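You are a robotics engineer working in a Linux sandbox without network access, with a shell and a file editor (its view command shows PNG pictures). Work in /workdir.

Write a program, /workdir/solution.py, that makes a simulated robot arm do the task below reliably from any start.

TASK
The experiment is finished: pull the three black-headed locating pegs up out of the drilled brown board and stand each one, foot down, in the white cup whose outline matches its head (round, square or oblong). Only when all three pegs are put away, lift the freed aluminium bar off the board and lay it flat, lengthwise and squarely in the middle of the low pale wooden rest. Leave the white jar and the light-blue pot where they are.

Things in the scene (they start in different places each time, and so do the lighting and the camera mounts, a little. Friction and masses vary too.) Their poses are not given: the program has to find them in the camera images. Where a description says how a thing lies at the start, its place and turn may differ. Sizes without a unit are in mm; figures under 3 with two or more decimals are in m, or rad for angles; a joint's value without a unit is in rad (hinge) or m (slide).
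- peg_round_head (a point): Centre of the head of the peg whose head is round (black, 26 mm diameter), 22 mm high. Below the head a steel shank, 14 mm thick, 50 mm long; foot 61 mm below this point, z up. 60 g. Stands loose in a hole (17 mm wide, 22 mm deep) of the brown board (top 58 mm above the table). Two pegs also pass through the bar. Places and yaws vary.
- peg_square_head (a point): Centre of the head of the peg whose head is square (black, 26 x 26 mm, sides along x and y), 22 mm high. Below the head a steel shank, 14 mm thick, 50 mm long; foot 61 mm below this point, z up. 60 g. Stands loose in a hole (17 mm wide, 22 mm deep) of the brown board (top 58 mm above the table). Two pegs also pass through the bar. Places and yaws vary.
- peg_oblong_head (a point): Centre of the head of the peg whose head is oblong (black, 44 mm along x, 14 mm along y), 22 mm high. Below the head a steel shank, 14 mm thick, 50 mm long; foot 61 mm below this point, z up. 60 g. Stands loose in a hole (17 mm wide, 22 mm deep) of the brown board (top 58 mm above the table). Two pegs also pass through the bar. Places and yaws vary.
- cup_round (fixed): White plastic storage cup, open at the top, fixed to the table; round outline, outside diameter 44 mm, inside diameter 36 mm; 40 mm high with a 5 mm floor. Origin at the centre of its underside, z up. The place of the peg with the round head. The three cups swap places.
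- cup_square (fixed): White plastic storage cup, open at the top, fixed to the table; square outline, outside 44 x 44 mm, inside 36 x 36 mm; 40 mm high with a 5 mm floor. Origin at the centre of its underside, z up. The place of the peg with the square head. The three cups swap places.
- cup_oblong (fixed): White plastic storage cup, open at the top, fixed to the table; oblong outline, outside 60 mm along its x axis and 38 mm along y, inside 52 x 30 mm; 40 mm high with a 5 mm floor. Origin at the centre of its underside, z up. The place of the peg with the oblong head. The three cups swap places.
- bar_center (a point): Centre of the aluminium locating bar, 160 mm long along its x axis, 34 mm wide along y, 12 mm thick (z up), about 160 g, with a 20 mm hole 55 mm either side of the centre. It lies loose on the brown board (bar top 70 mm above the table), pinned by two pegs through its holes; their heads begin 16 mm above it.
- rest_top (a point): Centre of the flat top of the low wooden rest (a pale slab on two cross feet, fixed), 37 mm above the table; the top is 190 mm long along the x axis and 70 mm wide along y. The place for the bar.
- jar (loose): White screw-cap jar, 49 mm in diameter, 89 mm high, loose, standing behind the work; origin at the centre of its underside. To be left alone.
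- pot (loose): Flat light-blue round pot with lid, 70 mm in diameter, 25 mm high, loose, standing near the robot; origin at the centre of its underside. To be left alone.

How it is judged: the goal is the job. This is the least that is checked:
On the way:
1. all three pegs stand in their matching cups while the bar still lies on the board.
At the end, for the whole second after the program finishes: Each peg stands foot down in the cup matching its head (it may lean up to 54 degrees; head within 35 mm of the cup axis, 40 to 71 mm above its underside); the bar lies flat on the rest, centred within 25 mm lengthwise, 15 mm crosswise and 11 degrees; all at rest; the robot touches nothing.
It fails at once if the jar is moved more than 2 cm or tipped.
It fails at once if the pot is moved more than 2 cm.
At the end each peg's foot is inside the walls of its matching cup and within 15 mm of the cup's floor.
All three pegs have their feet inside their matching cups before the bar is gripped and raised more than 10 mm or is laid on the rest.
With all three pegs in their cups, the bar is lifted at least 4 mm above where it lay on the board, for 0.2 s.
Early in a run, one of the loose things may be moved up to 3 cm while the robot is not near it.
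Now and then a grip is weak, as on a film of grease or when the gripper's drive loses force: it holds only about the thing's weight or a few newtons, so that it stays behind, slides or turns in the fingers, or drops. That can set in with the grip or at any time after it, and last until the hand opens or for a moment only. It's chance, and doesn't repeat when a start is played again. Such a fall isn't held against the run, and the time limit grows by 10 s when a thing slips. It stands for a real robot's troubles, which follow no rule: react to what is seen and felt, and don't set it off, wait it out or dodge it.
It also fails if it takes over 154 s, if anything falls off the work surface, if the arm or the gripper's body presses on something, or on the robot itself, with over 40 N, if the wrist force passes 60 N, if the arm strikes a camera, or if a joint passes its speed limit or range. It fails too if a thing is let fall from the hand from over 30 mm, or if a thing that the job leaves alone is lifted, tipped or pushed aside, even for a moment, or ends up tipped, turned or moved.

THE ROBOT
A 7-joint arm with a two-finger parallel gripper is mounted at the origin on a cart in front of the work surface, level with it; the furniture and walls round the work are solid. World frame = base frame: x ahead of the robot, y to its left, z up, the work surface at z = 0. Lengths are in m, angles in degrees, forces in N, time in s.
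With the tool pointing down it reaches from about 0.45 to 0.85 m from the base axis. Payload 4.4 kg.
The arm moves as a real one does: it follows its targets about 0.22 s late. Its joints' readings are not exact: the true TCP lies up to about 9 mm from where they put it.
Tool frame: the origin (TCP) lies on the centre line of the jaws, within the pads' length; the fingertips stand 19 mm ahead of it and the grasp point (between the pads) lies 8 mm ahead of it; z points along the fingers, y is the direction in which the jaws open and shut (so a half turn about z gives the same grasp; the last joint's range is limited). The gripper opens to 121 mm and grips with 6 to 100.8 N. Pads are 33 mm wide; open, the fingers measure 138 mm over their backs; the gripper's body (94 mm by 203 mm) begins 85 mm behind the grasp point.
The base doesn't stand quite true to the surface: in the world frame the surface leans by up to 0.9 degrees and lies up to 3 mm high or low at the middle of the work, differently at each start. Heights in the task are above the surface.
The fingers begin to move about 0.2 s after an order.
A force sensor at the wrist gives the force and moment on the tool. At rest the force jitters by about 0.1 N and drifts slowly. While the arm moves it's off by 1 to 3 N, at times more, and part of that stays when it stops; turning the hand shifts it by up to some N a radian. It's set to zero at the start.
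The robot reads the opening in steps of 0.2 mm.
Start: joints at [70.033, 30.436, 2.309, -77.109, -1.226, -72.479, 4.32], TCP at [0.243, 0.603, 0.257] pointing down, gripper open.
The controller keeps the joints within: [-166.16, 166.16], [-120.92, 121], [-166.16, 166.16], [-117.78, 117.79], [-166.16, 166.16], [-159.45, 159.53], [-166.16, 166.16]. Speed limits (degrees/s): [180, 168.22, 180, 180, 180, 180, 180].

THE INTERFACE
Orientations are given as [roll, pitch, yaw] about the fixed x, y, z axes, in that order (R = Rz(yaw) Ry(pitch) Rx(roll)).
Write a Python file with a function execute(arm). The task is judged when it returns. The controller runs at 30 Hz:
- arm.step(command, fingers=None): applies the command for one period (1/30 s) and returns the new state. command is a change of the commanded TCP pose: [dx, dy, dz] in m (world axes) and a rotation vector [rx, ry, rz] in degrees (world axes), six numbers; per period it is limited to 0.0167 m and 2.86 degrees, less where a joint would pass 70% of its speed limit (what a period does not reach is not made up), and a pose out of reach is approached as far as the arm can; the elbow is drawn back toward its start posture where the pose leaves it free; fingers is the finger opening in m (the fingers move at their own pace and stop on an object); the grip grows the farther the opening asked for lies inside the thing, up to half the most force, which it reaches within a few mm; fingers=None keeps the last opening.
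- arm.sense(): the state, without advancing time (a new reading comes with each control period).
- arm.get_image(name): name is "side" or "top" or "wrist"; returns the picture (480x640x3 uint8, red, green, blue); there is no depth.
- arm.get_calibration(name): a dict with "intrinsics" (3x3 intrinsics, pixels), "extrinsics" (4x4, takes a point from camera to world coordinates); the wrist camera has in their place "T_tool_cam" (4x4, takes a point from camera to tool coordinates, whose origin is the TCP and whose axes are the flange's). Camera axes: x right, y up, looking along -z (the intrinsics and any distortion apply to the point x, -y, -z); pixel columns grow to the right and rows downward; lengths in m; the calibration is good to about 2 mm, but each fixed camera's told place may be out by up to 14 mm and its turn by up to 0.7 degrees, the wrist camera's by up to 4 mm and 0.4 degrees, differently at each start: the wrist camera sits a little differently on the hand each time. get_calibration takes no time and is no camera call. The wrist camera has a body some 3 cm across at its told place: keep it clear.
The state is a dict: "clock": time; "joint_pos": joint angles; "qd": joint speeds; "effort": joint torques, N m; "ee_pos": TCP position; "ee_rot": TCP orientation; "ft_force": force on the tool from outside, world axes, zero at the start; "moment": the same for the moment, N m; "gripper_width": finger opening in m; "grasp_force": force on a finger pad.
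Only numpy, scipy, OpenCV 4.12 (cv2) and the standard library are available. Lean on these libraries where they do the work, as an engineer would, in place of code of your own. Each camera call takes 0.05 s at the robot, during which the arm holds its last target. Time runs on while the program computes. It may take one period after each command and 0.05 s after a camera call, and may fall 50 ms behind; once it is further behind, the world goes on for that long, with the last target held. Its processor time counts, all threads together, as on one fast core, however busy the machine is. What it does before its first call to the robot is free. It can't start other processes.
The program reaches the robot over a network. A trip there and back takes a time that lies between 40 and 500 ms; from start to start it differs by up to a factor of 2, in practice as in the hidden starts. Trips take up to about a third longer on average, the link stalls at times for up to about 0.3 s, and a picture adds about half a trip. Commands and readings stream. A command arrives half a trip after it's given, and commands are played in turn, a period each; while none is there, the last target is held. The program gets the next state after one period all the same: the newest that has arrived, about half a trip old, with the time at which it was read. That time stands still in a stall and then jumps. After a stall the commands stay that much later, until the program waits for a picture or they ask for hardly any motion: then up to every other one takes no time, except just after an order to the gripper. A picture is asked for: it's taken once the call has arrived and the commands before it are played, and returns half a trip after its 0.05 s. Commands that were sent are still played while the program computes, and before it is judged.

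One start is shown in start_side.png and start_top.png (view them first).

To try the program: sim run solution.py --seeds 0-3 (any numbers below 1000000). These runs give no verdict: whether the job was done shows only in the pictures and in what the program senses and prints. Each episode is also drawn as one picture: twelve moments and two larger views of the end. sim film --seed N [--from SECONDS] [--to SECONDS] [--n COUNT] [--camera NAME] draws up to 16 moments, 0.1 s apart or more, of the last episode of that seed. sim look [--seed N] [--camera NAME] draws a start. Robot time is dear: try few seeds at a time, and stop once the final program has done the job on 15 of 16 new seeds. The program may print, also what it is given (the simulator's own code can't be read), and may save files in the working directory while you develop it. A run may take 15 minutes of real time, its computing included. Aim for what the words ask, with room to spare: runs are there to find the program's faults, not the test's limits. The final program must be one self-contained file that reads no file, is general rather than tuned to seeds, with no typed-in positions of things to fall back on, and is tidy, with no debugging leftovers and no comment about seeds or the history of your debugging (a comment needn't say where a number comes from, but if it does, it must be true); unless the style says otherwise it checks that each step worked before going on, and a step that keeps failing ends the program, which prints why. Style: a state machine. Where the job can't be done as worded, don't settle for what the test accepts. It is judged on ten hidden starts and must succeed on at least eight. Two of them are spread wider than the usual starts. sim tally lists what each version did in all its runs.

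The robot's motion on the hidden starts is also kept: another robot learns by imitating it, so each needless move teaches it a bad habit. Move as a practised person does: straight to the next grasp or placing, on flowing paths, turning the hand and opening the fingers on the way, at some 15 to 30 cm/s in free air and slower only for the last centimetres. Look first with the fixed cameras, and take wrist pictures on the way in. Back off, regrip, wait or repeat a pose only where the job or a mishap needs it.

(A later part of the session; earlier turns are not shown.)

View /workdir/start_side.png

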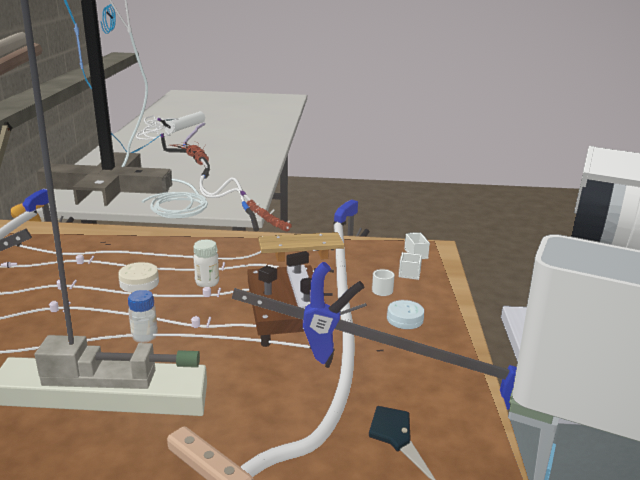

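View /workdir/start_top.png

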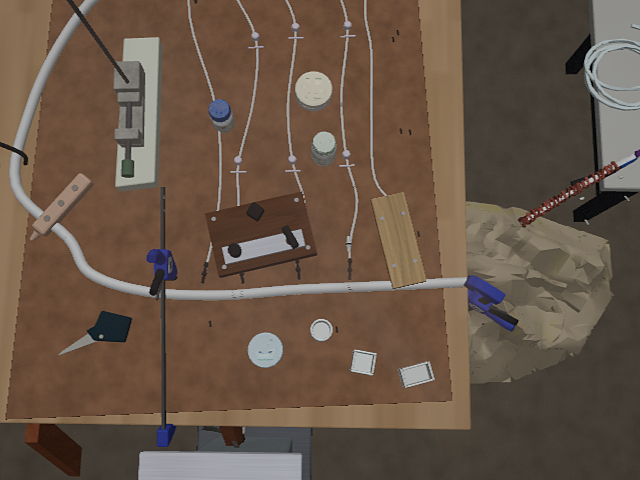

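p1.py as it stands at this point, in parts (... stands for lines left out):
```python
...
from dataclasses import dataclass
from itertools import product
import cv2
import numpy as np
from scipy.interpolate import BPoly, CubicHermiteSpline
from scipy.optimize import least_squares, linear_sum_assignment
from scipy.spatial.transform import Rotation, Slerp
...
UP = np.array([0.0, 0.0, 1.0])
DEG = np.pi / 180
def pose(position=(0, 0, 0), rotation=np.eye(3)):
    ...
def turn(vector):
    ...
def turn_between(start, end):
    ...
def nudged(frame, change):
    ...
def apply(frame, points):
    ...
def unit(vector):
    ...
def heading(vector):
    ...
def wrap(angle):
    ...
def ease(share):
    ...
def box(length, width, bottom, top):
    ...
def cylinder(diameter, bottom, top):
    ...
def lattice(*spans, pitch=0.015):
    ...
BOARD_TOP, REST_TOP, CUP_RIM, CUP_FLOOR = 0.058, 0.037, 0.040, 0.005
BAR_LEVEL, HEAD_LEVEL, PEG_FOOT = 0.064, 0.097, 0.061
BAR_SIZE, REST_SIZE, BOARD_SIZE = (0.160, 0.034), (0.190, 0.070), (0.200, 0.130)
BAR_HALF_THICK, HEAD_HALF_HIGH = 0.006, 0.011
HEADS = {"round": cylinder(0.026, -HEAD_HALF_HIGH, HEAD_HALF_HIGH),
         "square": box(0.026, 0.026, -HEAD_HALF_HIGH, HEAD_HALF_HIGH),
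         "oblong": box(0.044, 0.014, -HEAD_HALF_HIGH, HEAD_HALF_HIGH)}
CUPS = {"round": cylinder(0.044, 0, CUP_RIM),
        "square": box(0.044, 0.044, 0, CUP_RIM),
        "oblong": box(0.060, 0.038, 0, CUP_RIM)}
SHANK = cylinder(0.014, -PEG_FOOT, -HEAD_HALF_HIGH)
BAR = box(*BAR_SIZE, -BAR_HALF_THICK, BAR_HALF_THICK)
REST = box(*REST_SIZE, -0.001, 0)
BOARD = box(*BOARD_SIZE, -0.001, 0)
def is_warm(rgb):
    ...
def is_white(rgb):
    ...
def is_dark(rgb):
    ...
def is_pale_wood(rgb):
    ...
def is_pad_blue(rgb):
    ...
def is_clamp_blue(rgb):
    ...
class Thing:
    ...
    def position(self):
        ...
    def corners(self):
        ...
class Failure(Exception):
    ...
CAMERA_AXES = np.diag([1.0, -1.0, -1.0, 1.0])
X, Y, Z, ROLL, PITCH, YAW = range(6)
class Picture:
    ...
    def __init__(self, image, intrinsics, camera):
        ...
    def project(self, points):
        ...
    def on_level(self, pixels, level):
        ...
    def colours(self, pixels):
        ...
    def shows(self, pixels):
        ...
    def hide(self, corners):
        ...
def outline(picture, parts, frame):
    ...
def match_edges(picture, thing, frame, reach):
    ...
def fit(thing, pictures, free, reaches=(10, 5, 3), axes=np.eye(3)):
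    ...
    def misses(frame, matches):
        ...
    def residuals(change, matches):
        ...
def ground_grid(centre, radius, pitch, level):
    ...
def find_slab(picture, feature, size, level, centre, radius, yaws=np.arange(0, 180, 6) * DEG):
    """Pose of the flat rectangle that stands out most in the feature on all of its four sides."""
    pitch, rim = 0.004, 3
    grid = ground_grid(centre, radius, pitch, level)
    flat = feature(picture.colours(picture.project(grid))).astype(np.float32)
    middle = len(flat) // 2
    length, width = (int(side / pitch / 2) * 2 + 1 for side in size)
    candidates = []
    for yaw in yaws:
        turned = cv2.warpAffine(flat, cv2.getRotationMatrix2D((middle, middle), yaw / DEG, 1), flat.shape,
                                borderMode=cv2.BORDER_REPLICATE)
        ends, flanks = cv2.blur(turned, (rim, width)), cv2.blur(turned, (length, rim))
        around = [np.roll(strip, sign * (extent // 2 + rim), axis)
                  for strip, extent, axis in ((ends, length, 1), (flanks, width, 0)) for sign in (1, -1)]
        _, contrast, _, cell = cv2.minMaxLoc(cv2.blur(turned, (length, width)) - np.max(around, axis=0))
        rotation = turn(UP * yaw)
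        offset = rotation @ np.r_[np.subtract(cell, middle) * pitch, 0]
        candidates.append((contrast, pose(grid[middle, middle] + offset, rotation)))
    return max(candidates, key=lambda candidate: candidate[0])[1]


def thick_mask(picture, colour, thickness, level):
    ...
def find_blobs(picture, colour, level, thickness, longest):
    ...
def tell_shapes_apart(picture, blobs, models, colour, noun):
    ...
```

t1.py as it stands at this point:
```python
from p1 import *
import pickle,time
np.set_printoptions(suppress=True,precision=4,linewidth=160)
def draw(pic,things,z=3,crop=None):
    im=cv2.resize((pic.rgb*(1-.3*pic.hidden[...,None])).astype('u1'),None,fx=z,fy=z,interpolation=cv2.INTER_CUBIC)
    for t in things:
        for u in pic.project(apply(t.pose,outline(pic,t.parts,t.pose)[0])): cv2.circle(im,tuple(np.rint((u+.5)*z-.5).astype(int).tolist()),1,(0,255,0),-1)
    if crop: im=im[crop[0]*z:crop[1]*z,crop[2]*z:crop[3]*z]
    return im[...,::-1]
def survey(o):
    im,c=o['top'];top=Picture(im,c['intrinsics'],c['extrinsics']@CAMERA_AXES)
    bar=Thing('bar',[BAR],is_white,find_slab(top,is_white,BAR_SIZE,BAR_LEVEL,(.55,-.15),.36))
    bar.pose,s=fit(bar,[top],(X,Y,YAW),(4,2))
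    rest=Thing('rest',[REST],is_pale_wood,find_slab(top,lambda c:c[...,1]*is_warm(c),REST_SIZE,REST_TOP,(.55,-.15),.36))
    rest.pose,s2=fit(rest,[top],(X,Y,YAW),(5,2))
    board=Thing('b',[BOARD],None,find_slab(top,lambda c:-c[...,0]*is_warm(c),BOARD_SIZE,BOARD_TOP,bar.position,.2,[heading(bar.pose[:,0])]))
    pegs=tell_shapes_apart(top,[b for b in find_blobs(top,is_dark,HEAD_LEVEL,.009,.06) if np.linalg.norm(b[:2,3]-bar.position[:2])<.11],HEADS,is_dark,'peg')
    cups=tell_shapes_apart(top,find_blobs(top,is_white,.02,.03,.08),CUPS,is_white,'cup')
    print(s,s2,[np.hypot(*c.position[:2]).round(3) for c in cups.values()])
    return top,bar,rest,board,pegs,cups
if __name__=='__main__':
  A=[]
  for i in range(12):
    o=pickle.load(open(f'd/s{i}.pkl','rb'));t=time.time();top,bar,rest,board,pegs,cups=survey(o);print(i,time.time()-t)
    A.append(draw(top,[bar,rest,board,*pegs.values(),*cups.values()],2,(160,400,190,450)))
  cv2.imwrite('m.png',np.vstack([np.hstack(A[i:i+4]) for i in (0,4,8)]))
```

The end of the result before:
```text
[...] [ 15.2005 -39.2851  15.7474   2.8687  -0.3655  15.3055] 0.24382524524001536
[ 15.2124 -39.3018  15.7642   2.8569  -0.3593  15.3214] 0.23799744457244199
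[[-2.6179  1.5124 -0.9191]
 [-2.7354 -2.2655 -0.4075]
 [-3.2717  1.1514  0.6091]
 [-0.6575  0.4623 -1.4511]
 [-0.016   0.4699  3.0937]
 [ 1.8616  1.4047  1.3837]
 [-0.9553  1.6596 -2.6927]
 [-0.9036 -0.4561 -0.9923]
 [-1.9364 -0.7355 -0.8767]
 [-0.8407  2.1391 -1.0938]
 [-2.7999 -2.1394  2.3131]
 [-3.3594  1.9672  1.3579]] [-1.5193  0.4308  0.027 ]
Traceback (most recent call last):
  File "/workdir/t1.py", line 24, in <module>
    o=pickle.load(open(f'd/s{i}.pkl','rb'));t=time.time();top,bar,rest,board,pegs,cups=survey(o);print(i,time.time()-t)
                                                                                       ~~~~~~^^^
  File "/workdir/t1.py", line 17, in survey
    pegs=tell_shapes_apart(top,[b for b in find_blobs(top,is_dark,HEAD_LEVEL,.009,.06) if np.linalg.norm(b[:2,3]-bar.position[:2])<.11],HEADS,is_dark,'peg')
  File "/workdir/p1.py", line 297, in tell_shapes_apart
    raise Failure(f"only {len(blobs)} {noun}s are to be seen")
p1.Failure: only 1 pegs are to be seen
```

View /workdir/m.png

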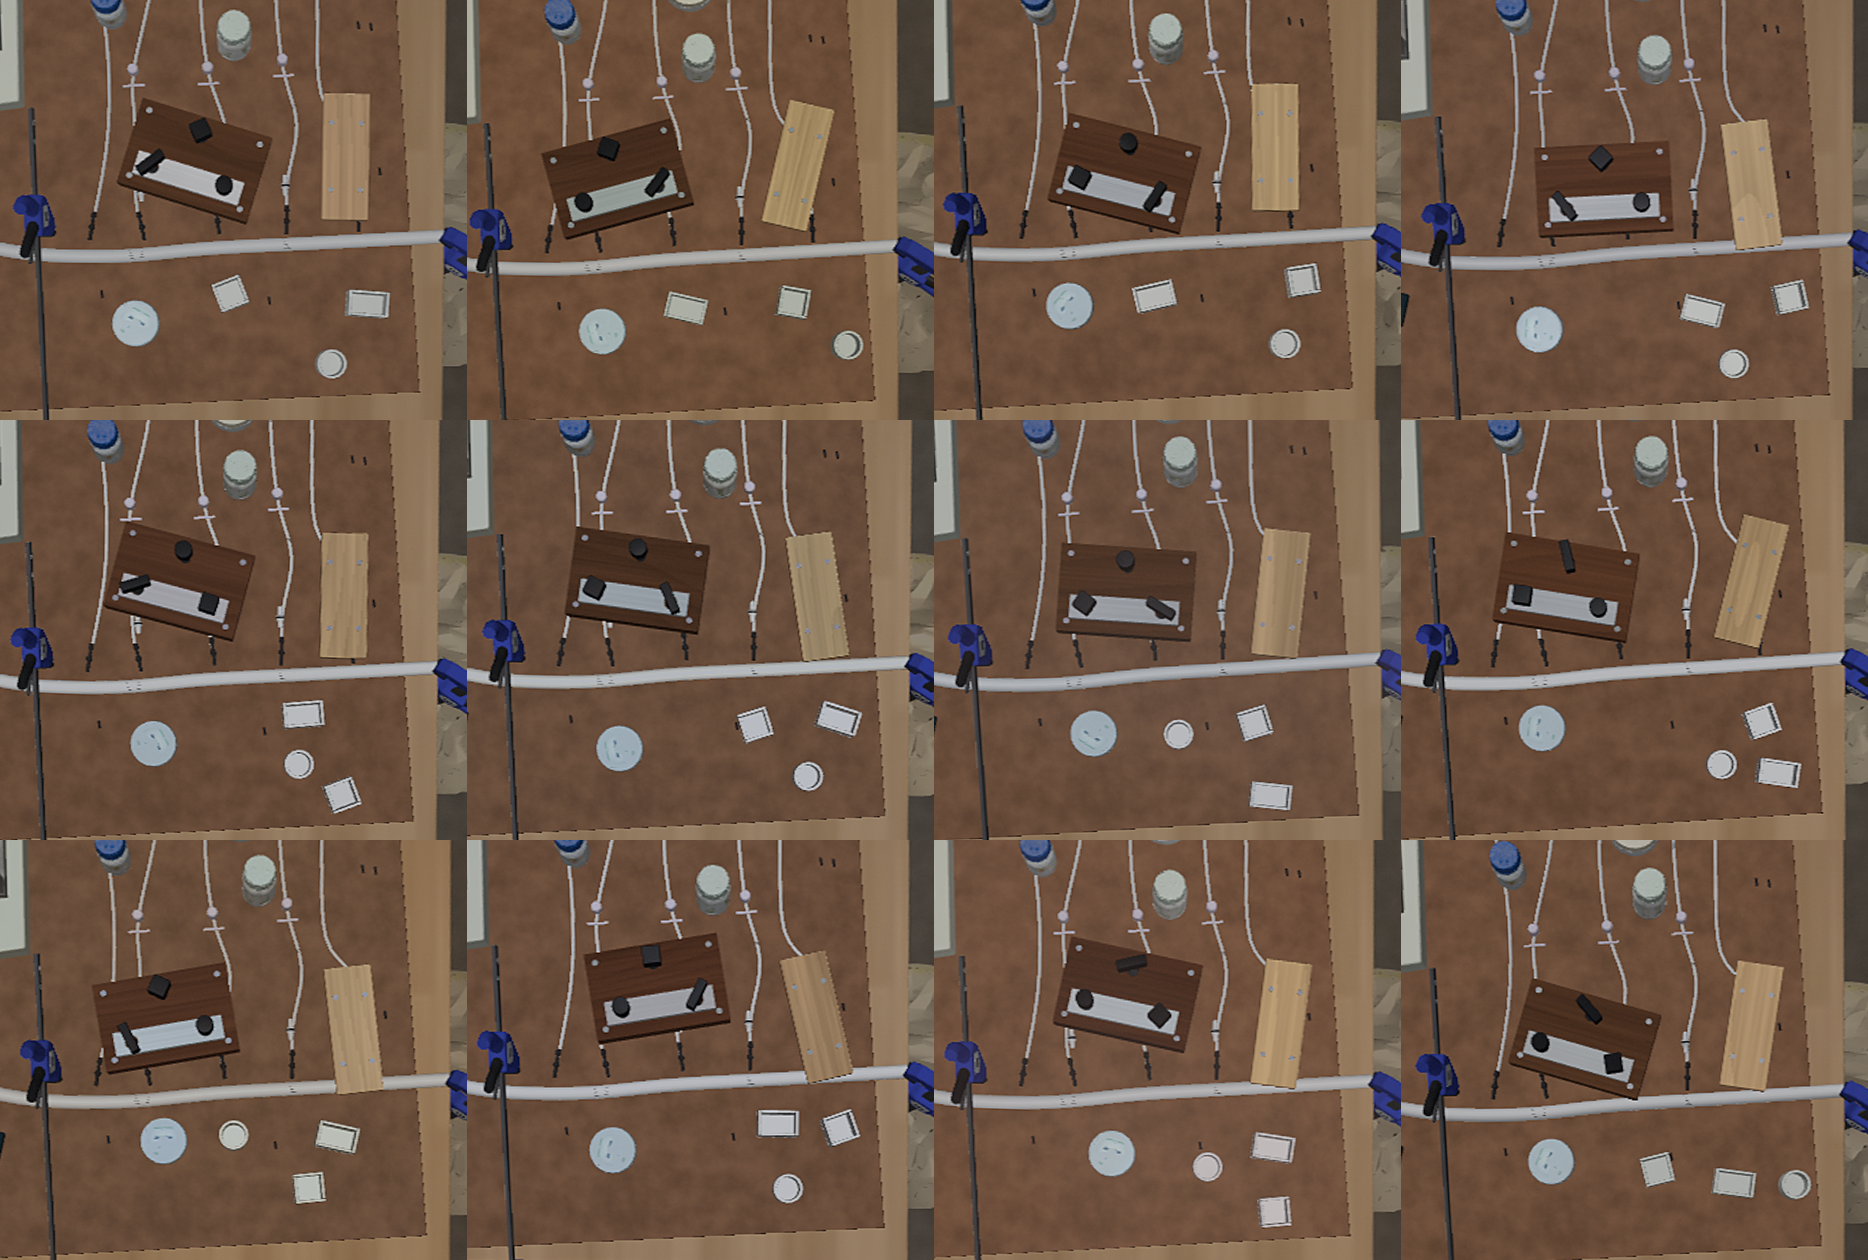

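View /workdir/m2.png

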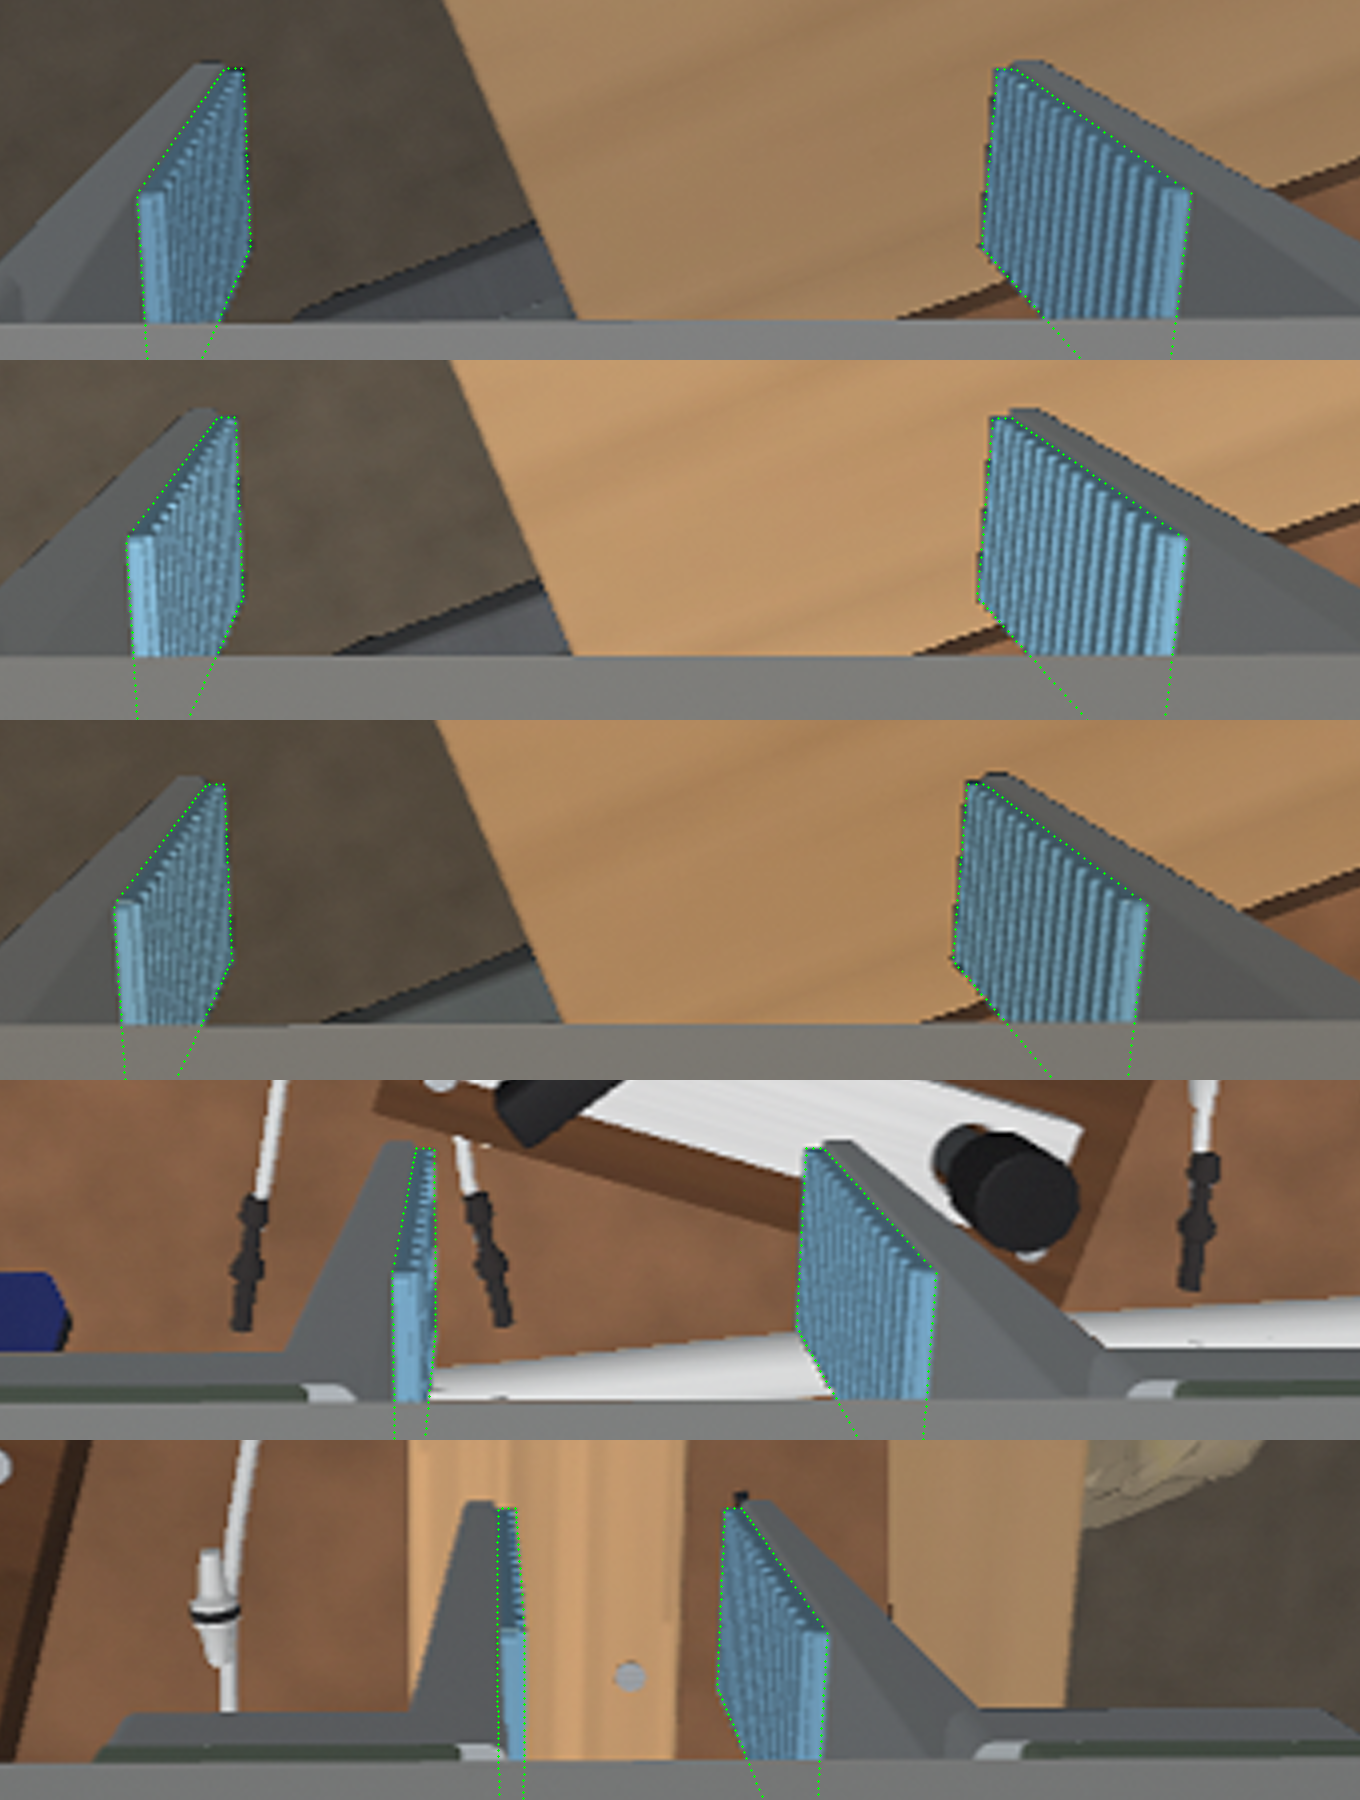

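```bash
cd /workdir; cat > t3.py <<'E'
from t1 import *
A=[]
for i in (0,6,9,10):
  o=pickle.load(open(f'd/s{i}.pkl','rb'));im,c=o['top'];top=Picture(im,c['intrinsics'],c['extrinsics']@CAMERA_AXES)
  print(find_slab(top,is_white,BAR_SIZE,BAR_LEVEL,(.55,-.15),.36)[:3,3])
  A.append(np.vstack([im[170:300,190:340],np.dstack([is_dark(top.rgb)*255,is_white(top.rgb)*255,thick_mask(top,is_dark,.009,.097)*255])[170:300,190:340].astype('u1')]))
  if i==0: print(im[209,250:275].T)
cv2.imwrite('m.png',cv2.resize(np.hstack(A),None,fx=3,fy=3,interpolation=0)[...,::-1])
E
python3 t3.py
```

View /workdir/m.png

```text
[ 0.582 -0.502  0.064]
[[71 72 72 72 71 72 74 74 75 73 73 71 70 72 71 71 71 72 71 73 73 71 71 69 69]
 [46 46 46 48 46 47 48 50 50 48 48 48 45 47 47 47 46 45 47 48 46 46 47 44 45]
 [30 32 32 34 30 31 32 33 34 32 34 33 30 32 31 32 31 30 31 32 31 30 31 30 30]]
[ 0.578 -0.506  0.064]
[ 0.374 -0.494  0.064]
[ 0.574 -0.498  0.064]
```

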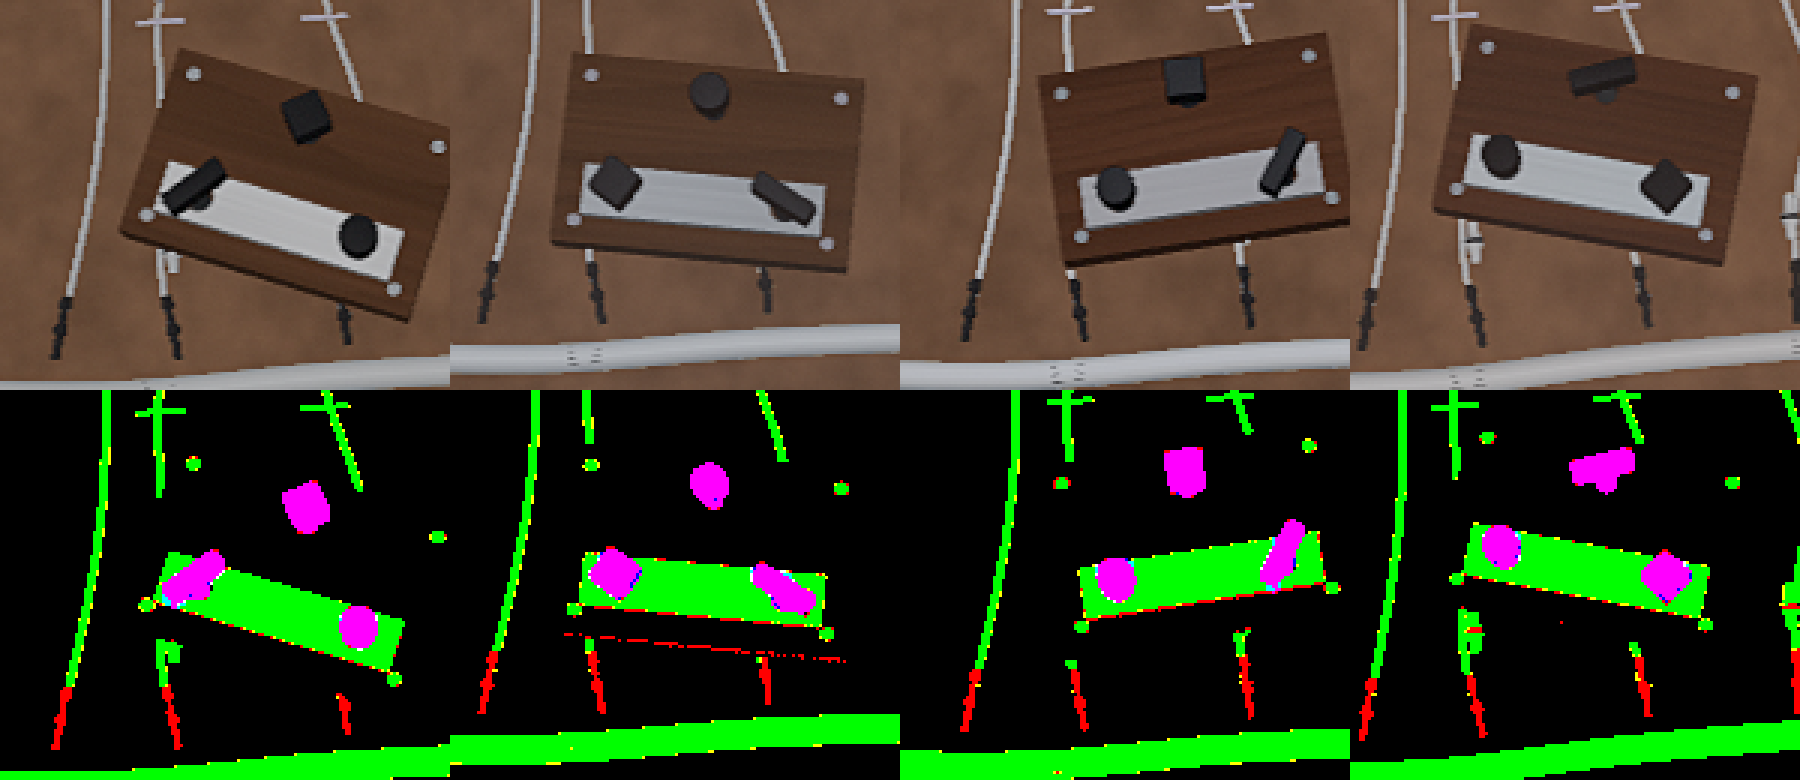

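```bash
cd /workdir; python3 - <<'E'
s=open('p1.py').read()
s=s.replace("""    grid = ground_grid(centre, radius, pitch, level)
    flat""","""    grid = ground_grid(centre, radius + 0.7 * size[0], pitch, level)
    within = (np.linalg.norm(grid[..., :2] - centre[:2], axis=2) < radius).astype(np.uint8)
    flat""").replace("np.max(around, axis=0))","np.max(around, axis=0), within)")
open('p1.py','w').write(s)
s=open('t1.py').read()
s=s.replace("(.55,-.15),.36","top.on_level([[320,240]],0)[0],.3").replace("bar.position,.2,","bar.position,.05,")
open('t1.py','w').write(s)
E
python3 t1.py
```

View /workdir/m.png

```text
peg [[0.96, 0.51, 0.71], [0.52, 0.42, 0.91], [0.28, 0.85, 0.34]] [0 2 1]
cup [[0.96, 0.0, 0.37, 0.56, 0.15, 0.14, 0.46, 0.49], [0.39, 0.22, 0.46, 0.84, 0.26, 0.23, 0.4, 0.29], [0.31, 0.32, 0.85, 0.41, 0.12, 0.27, 0.47, 0.3]] [0 3 2]
0.8577413514347726 0.9789334741996192 [np.float64(0.439), np.float64(0.443), np.float64(0.541)]
0 0.579913854598999
peg [[0.98, 0.43, 0.66], [0.53, 0.35, 0.88], [0.27, 0.81, 0.0]] [0 2 1]
cup [[0.86, 0.0, 0.3, 0.66, 0.27, 0.51, 0.51], [0.25, 0.19, 0.45, 0.64, 0.23, 0.44, 0.33], [0.29, 0.29, 0.81, 0.46, 0.16, 0.39, 0.23]] [0 3 2]
0.8278681939748502 0.8594195560793833 [np.float64(0.514), np.float64(0.502), np.float64(0.416)]
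1 0.41676878929138184
peg [[0.44, 0.68, 0.92], [0.36, 0.91, 0.49], [0.87, 0.26, 0.13]] [2 1 0]
cup [[0.93, 0.24, 0.34, 0.2, 0.56, 0.57, 0.4, 0.52], [0.4, 0.27, 0.46, 0.0, 0.79, 0.39, 0.46, 0.23], [0.34, 0.35, 0.75, 0.14, 0.56, 0.29, 0.38, 0.24]] [0 4 2]
0.8152992830435245 0.9771079585264165 [np.float64(0.481), np.float64(0.569), np.float64(0.435)]
2 0.40071964263916016
peg [[0.42, 0.98, 0.72], [0.28, 0.54, 0.83], [0.89, 0.26, 0.0]] [1 2 0]
cup [[0.95, 0.0, 0.32, 0.57, 0.49, 0.51], [0.38, 0.21, 0.45, 0.89, 0.45, 0.36], [0.22, 0.32, 0.73, 0.47, 0.38, 0.24]] [0 3 2]
0.8237785589695761 0.9800184682154455 [np.float64(0.441), np.float64(0.57), np.float64(0.472)]
3 0.34384775161743164
peg [[0.72, 0.39, 0.92], [0.88, 0.41, 0.49], [0.31, 0.78, 0.17]] [2 0 1]
cup [[0.64, 0.97, 0.0, 0.38, 0.52, 0.49], [0.64, 0.39, 0.19, 0.45, 0.47, 0.33], [0.48, 0.32, 0.31, 0.7, 0.37, 0.21]] [1 0 3]
0.7840600940344067 0.8732134026948581 [np.float64(0.428), np.float64(0.439), np.float64(0.492)]
4 0.42808103561401367
peg [[0.31, 0.69, 0.88], [0.44, 0.89, 0.5], [0.88, 0.34, 0.34]] [2 1 0]
cup [[0.93, 0.0, 0.61, 0.0, 0.48, 0.0, 0.26, 0.61, 0.49], [0.33, 0.24, 0.76, 0.0, 0.38, 0.0, 0.34, 0.5, 0.23], [0.33, 0.35, 0.5, 0.0, 0.53, 0.0, 0.17, 0.3, 0.16]] [0 2 4]
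0.7636655221662639 0.9254464117828017 [np.float64(0.458), np.float64(0.468), np.float64(0.554)]
5 0.5110628604888916
peg [[0.48, 0.71, 0.88], [0.37, 0.92, 0.5], [0.85, 0.48, 0.3]] [2 1 0]
cup [[0.46, 0.95, 0.61, 0.0, 0.49, 0.5], [0.45, 0.4, 0.8, 0.18, 0.41, 0.32], [0.86, 0.31, 0.4, 0.31, 0.47, 0.25]] [1 2 0]
0.8352036949480005 0.9684019469668373 [np.float64(0.422), np.float64(0.496), np.float64(0.433)]
6 0.42856478691101074
peg [[0.97, 0.67, 0.0], [0.5, 0.89, 0.42], [0.29, 0.35, 0.93]] [0 1 2]
cup [[0.48, 0.94, 0.0, 0.64, 0.54, 0.5], [0.43, 0.37, 0.2, 0.84, 0.51, 0.29], [0.66, 0.32, 0.34, 0.42, 0.32, 0.23]] [1 3 0]
0.8280828178406546 0.9697039312400553 [np.float64(0.449), np.float64(0.537), np.float64(0.505)]
7 0.41212916374206543
peg [[0.34, 0.98, 0.66], [0.31, 0.53, 0.91], [0.91, 0.3, 0.0]] [1 2 0]
cup [[0.62, 0.89, 0.36, 0.0, 0.24, 0.5, 0.52], [0.8, 0.32, 0.42, 0.2, 0.33, 0.45, 0.31], [0.39, 0.32, 0.68, 0.24, 0.12, 0.34, 0.22]] [1 0 2]
0.8165804076064873 0.9747234046553603 [np.float64(0.442), np.float64(0.433), np.float64(0.52)]
8 0.40410876274108887
peg [[0.96, 0.49, 0.7], [0.59, 0.43, 0.86], [0.27, 0.86, 0.33]] [0 2 1]
cup [[0.94, 0.0, 0.59, 0.47, 0.46, 0.5], [0.37, 0.17, 0.66, 0.39, 0.44, 0.29], [0.33, 0.32, 0.42, 0.75, 0.42, 0.23]] [0 2 3]
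0.8079864074380744 0.9717226853543328 [np.float64(0.445), np.float64(0.569), np.float64(0.512)]
9 0.35715579986572266
peg [[0.69, 0.95, 0.45], [0.9, 0.52, 0.43], [0.28, 0.31, 0.83]] [1 0 2]
cup [[0.6, 0.96, 0.0, 0.41, 0.0, 0.0, 0.47, 0.48], [0.83, 0.4, 0.0, 0.45, 0.0, 0.0, 0.43, 0.34], [0.44, 0.33, 0.29, 0.76, 0.0, 0.0, 0.44, 0.24]] [1 0 3]
0.8487291348782373 0.925726817017479 [np.float64(0.427), np.float64(0.441), np.float64(0.508)]
10 0.49414777755737305
peg [[0.76, 0.97, 0.27], [0.87, 0.53, 0.28], [0.36, 0.29, 0.85]] [1 0 2]
cup [[0.87, 0.35, 0.57, 0.0, 0.32, 0.53, 0.48], [0.38, 0.46, 0.78, 0.23, 0.32, 0.46, 0.28], [0.32, 0.69, 0.53, 0.34, 0.12, 0.46, 0.14]] [0 2 1]
0.8485362050120016 0.9340700645111781 [np.float64(0.528), np.float64(0.411), np.float64(0.464)]
11 0.41892027854919434
```

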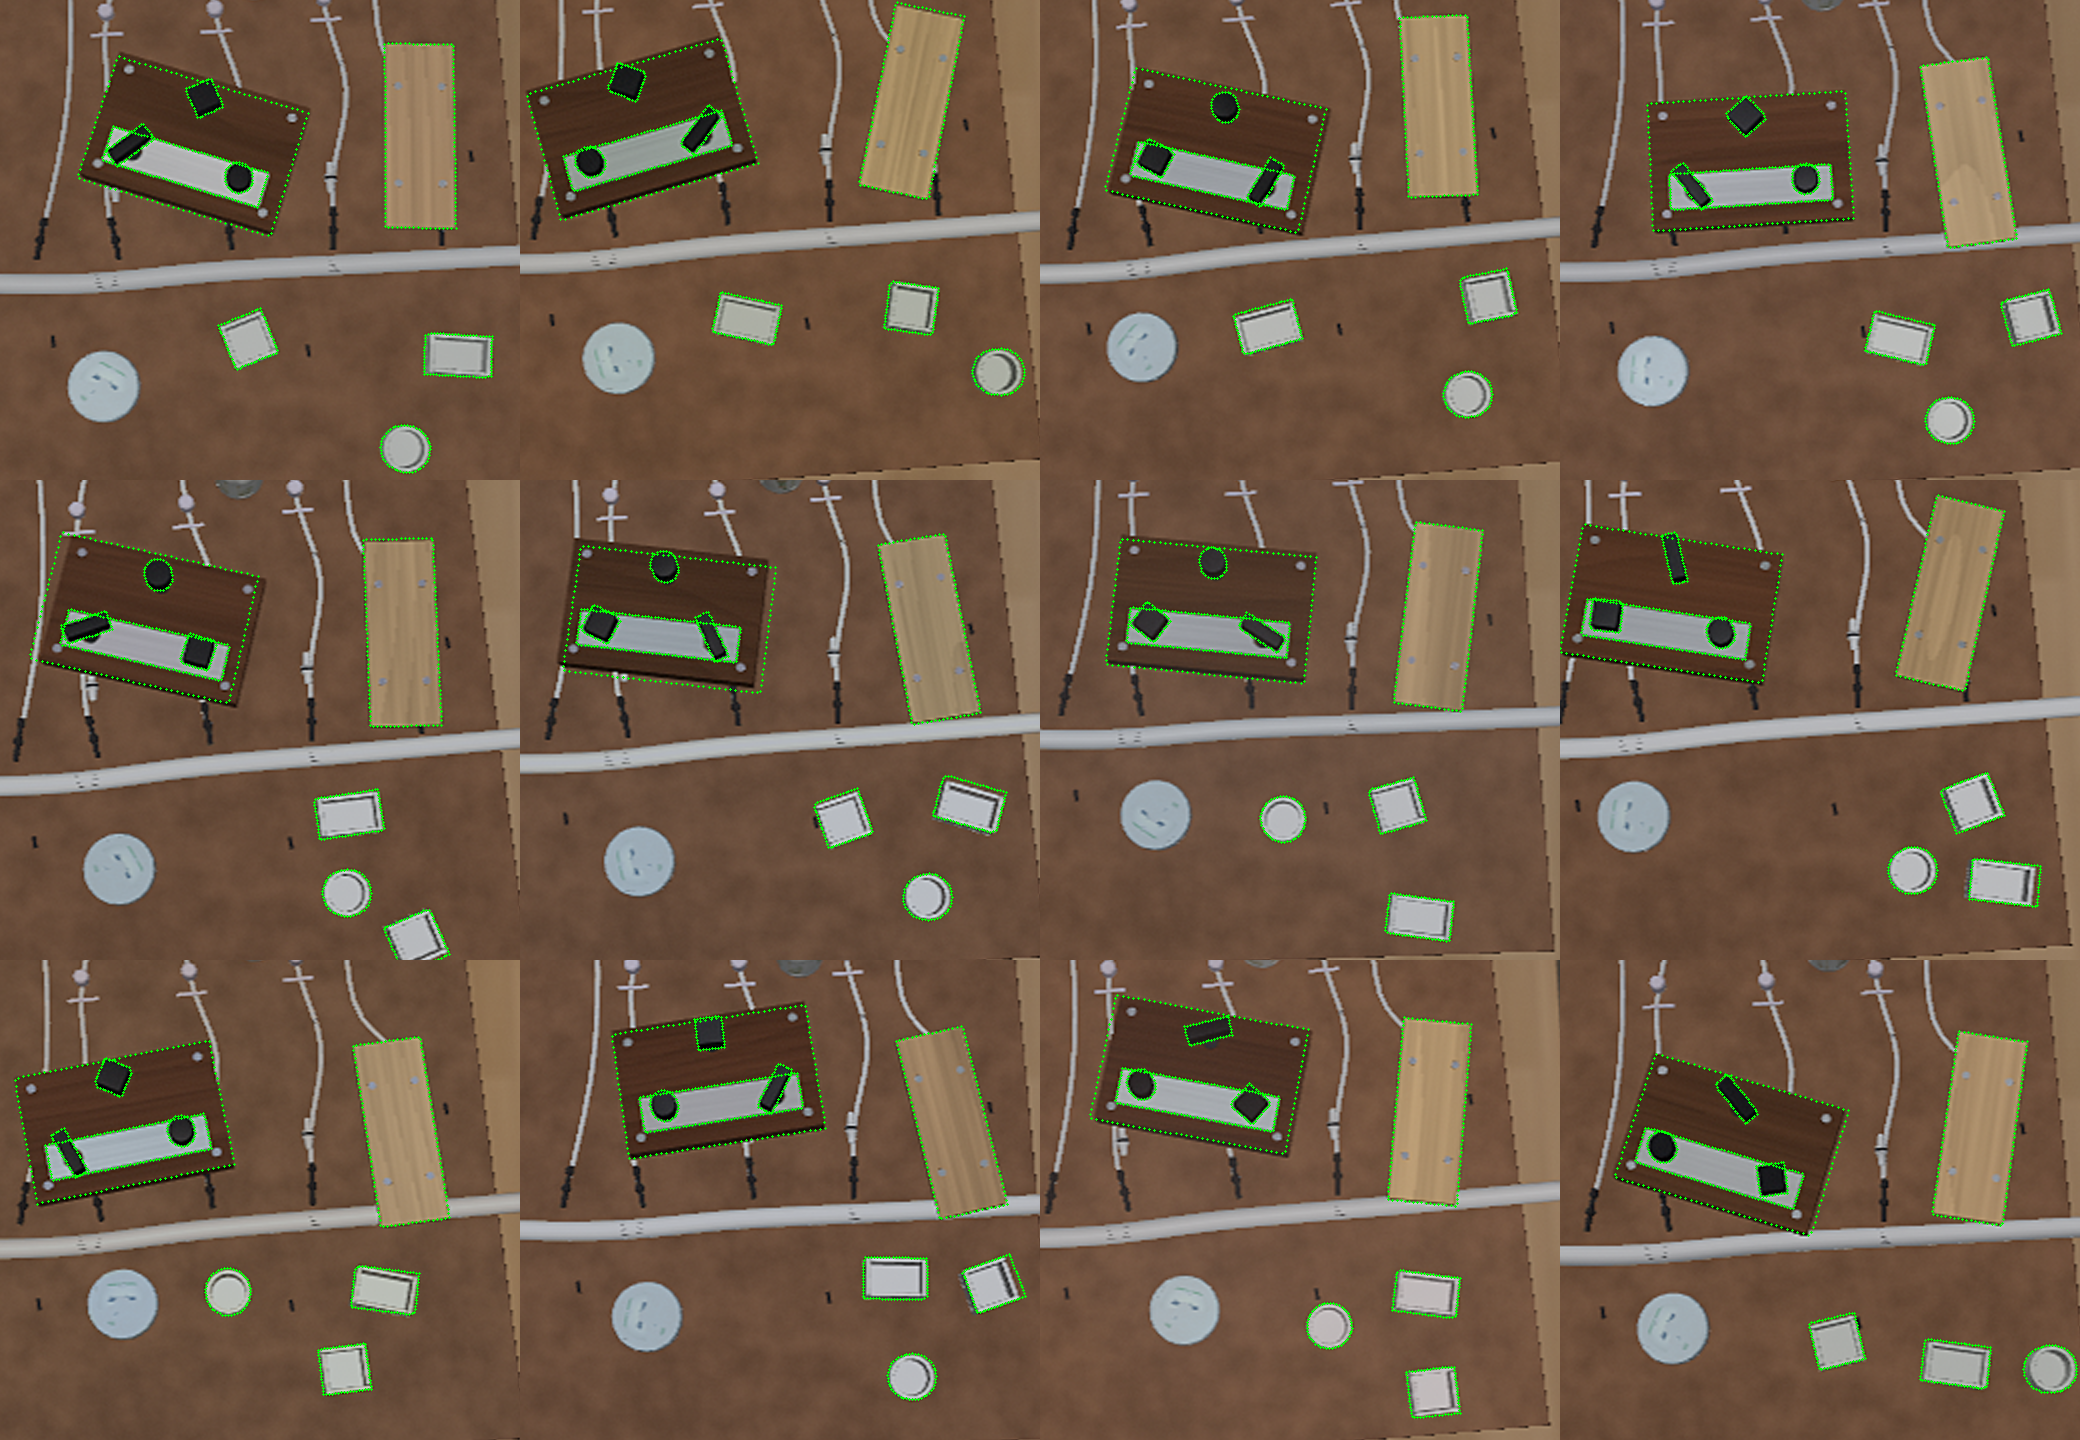

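```bash
cd /workdir; cat > t4.py <<'E'
from t1 import *
o=pickle.load(open('d/s0.pkl','rb'));top,bar,rest,board,pegs,cups=survey(o)
c=o['wrist'][1];K=c['intrinsics'];M=c['T_tool_cam']@CAMERA_AXES;M[:3,3]-=np.array([-2.62,1.51,-.92])/1e3
l,p=pickle.load(open('d/survey.pkl','rb'))
neutral=lambda c:~is_warm(c)
for t in [bar,*cups.values()]:t.colour=neutral
L=np.array([[0,0,.287],[0,.0826,0],[0,0,.521],[0,-.0704,0],[0,0,.4],[0,-.0504,0],[0,0,.3568]]);AX=np.array([[0,0,1],[0,1,0],[0,0,1],[0,-1,0],[0,0,1],[0,-1,0],[0,0,1.]])
def fk(q):
    T=np.eye(4)
    for a,b,c in zip(L,AX,q):T=T@pose(a,turn(b*c))
    return T@np.diag([-1,-1,1,1])
def mk(im,T,w):
    pic=Picture(im,K,T@M);pic.hidden[314:]=1
    for s in(1,-1):pic.hide(apply(T,np.array([(x,s*(w/2+y),z) for x in(-.017,.017) for y,z in((0,.019),(.009,.019),(0,-.06),(.02,-.06))])))
    return pic
first=True
for t,im,a,b,i in p[1:]:
  if t in('top','side'):continue
  sp=CubicHermiteSpline([a['clock'],b['clock']],[a['joint_pos'],b['joint_pos']],[a['qd'],b['qd']])
  for dt in ((0,.025,.05,.075,.1) if t=='mv' else (.05,)):
    T=fk(sp(b['clock']-dt)*DEG);pic=mk(im,T,b['gripper_width']);print('--',t,dt,T[:3,3])
    for th in ([bar] if t=='mv' else [bar,rest,*pegs.values(),*cups.values()]):
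        t0=time.time();f,s=fit(th,[pic],(X,Y,YAW) if 'peg' in th.name else (X,Y,Z,YAW),(16,8,4,2))
        if first and th is bar:
            d=f[:3,3]-bar.position;print(d)
            for q in [bar,rest,*pegs.values(),*cups.values()]:q.pose[:3,3]+=d
            first=False
        if s>.5:print('    %-11s'%th.name,((f[:3,3]-th.position)*1e3).round(1),round(turn_between(th.pose,f)[2]/DEG,1),round(s,2),round(time.time()-t0,3))
E
python3 t4.py
```

```text
peg [[0.96, 0.51, 0.71], [0.52, 0.42, 0.91], [0.28, 0.85, 0.34]] [0 2 1]
cup [[0.96, 0.0, 0.37, 0.56, 0.15, 0.14, 0.46, 0.49], [0.39, 0.22, 0.46, 0.84, 0.26, 0.23, 0.4, 0.29], [0.31, 0.32, 0.85, 0.41, 0.12, 0.27, 0.47, 0.3]] [0 3 2]
0.8577413514347726 0.9789334741996192 [np.float64(0.439), np.float64(0.443), np.float64(0.541)]
-- board_hi 0.05 [ 0.5701 -0.1093  0.2705]
[-0.0209  0.0012  0.0004]
    bar         [0. 0. 0.] 0.6 0.82 0.022
    rest        [  4.7  -4.9 -15.1] 0.8 0.86 0.022
    round peg   [3.5 0.5 0. ] -5.5 0.9 0.02
    square peg  [2.  0.7 0. ] 1.0 0.91 0.013
    oblong peg  [1.6 0.1 0. ] 0.9 0.83 0.014
-- mv 0 [ 0.571  -0.1335  0.258 ]
    bar         [ -0.  -13.9  -7.3] 0.5 0.81 0.024
-- mv 0.025 [ 0.5711 -0.129   0.2605]
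    bar         [ 0.1 -9.4 -4.8] 0.6 0.81 0.019
-- mv 0.05 [ 0.5711 -0.1248  0.2628]
    bar         [ 0.1 -5.1 -2.5] 0.6 0.81 0.019
-- mv 0.075 [ 0.571  -0.121   0.2649]
    bar         [-0.  -1.3 -0.5] 0.6 0.81 0.014
-- mv 0.1 [ 0.5708 -0.1177  0.2666]
    bar         [-0.2  2.   1.3] 0.6 0.81 0.013
-- mv 0 [ 0.5704 -0.1496  0.2204]
    bar         [-2.4  7.2 -0.8] 0.8 0.64 0.021
-- mv 0.025 [ 0.5702 -0.1559  0.2203]
    bar         [ 1.5 12.5  1.6] 0.7 0.83 0.021
-- mv 0.05 [ 0.57   -0.162   0.2202]
    bar         [1.3 6.3 1.5] 0.6 0.82 0.018
-- mv 0.075 [ 0.5698 -0.1679  0.2202]
    bar         [1.1 0.5 1.5] 0.6 0.82 0.015
-- mv 0.1 [ 0.5696 -0.1733  0.2201]
    bar         [ 0.8 -4.9  1.4] 0.6 0.82 0.018
-- mv 0 [ 0.5707 -0.0662  0.2204]
    bar         [-0.9 11.5 -8.6] 0.8 0.88 0.022
-- mv 0.025 [ 0.5707 -0.0701  0.2204]
    bar         [-1.   7.6 -8.8] 0.7 0.88 0.022
-- mv 0.05 [ 0.5707 -0.0745  0.2204]
    bar         [-1.   3.2 -8.8] 0.7 0.88 0.02
-- mv 0.075 [ 0.5706 -0.0793  0.2203]
    bar         [-1.1 -1.6 -8.9] 0.7 0.88 0.021
-- mv 0.1 [ 0.5706 -0.0844  0.2203]
    bar         [-1.2 -6.8 -9. ] 0.6 0.88 0.021
-- b2 0.05 [ 0.5701 -0.0499  0.2204]
    bar         [-0.7 -1.6 -6.4] 0.6 0.83 0.019
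    rest        [ 4.  -2.  -6.2] 0.4 0.83 0.021
    round peg   [ 3.1 -0.2  0. ] 1.2 0.71 0.019
    square peg  [1.7 0.1 0. ] 0.6 0.76 0.015
    oblong peg  [ 2.1 -1.2  0. ] 0.8 0.75 0.013
-- b3 0.05 [ 0.6003 -0.0498  0.1705]
    bar         [ 2.2 -1.4  1. ] 0.7 0.83 0.019
    round peg   [ 4.2 -0.8  0. ] -22.0 0.77 0.024
    square peg  [ 3.6 -0.2  0. ] 1.0 0.81 0.017
    oblong peg  [ 2.9 -1.   0. ] 2.1 0.71 0.016
    square cup  [ -0.3  -3.7 -23.9] 0.2 0.94 0.025
-- b4 0.05 [ 0.565  -0.1548  0.1703]
    bar         [ 0.8 -0.4  0.4] 0.6 0.81 0.017
    rest        [  6.   -5.4 -13.4] 1.0 0.96 0.022
    round peg   [ 3.8 -0.   0. ] -22.0 0.85 0.02
    square peg  [2.5 0.4 0. ] 0.9 0.89 0.013
    oblong peg  [ 2.1 -0.5  0. ] 0.4 0.83 0.016
-- c1 0.05 [ 0.4103 -0.1648  0.1703]
    bar         [ 2.   0.9 -3.4] 0.5 0.74 0.019
    round peg   [2.6 1.  0. ] -13.3 0.89 0.019
    square peg  [2.6 2.  0. ] 0.3 0.74 0.013
    oblong peg  [1.2 0.9 0. ] -0.4 0.6 0.015
    round cup   [  2.3  -2.7 -25.5] -20.7 0.88 0.02
    square cup  [  1.5   1.  -25.2] 0.3 0.92 0.017
    oblong cup  [  4.6  -5.7 -29.6] -0.1 0.96 0.016
-- c1b 0.05 [ 0.3715 -0.1502  0.1026]
    bar         [2.  0.6 1.9] 0.2 0.86 0.015
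    oblong peg  [4.9 2.  0. ] -0.7 0.75 0.016
    round cup   [  3.3  -3.6 -25.3] -5.4 0.95 0.021
    square cup  [  3.9  -0.3 -22.1] 0.2 0.98 0.018
-- c2 0.05 [ 0.3051 -0.3165  0.1699]
    bar         [4.7 3.5 2.3] 0.1 0.99 0.017
    round cup   [  6.7   3.9 -27.3] -0.3 0.95 0.022
    square cup  [  7.1   8.  -24.9] -0.1 0.95 0.019
    oblong cup  [  9.9   1.3 -25.7] -0.4 0.99 0.018
-- c3 0.05 [ 0.3949 -0.3696  0.1701]
    rest        [10.9  7.7 -3.3] 0.1 0.99 0.022
    round cup   [  7.1   6.5 -23.9] 8.9 0.96 0.021
    oblong cup  [ 10.5   3.9 -24.5] -0.3 0.97 0.019
-- r 0.05 [ 0.6146 -0.34    0.1698]
    bar         [2.5 0.2 4.5] 1.0 0.96 0.017
    rest        [ 5.3  3.3 -8.6] 0.5 0.97 0.016
    square peg  [2.9 2.8 0. ] 0.2 0.74 0.013
    oblong peg  [3.2 1.9 0. ] -3.4 0.58 0.016
```

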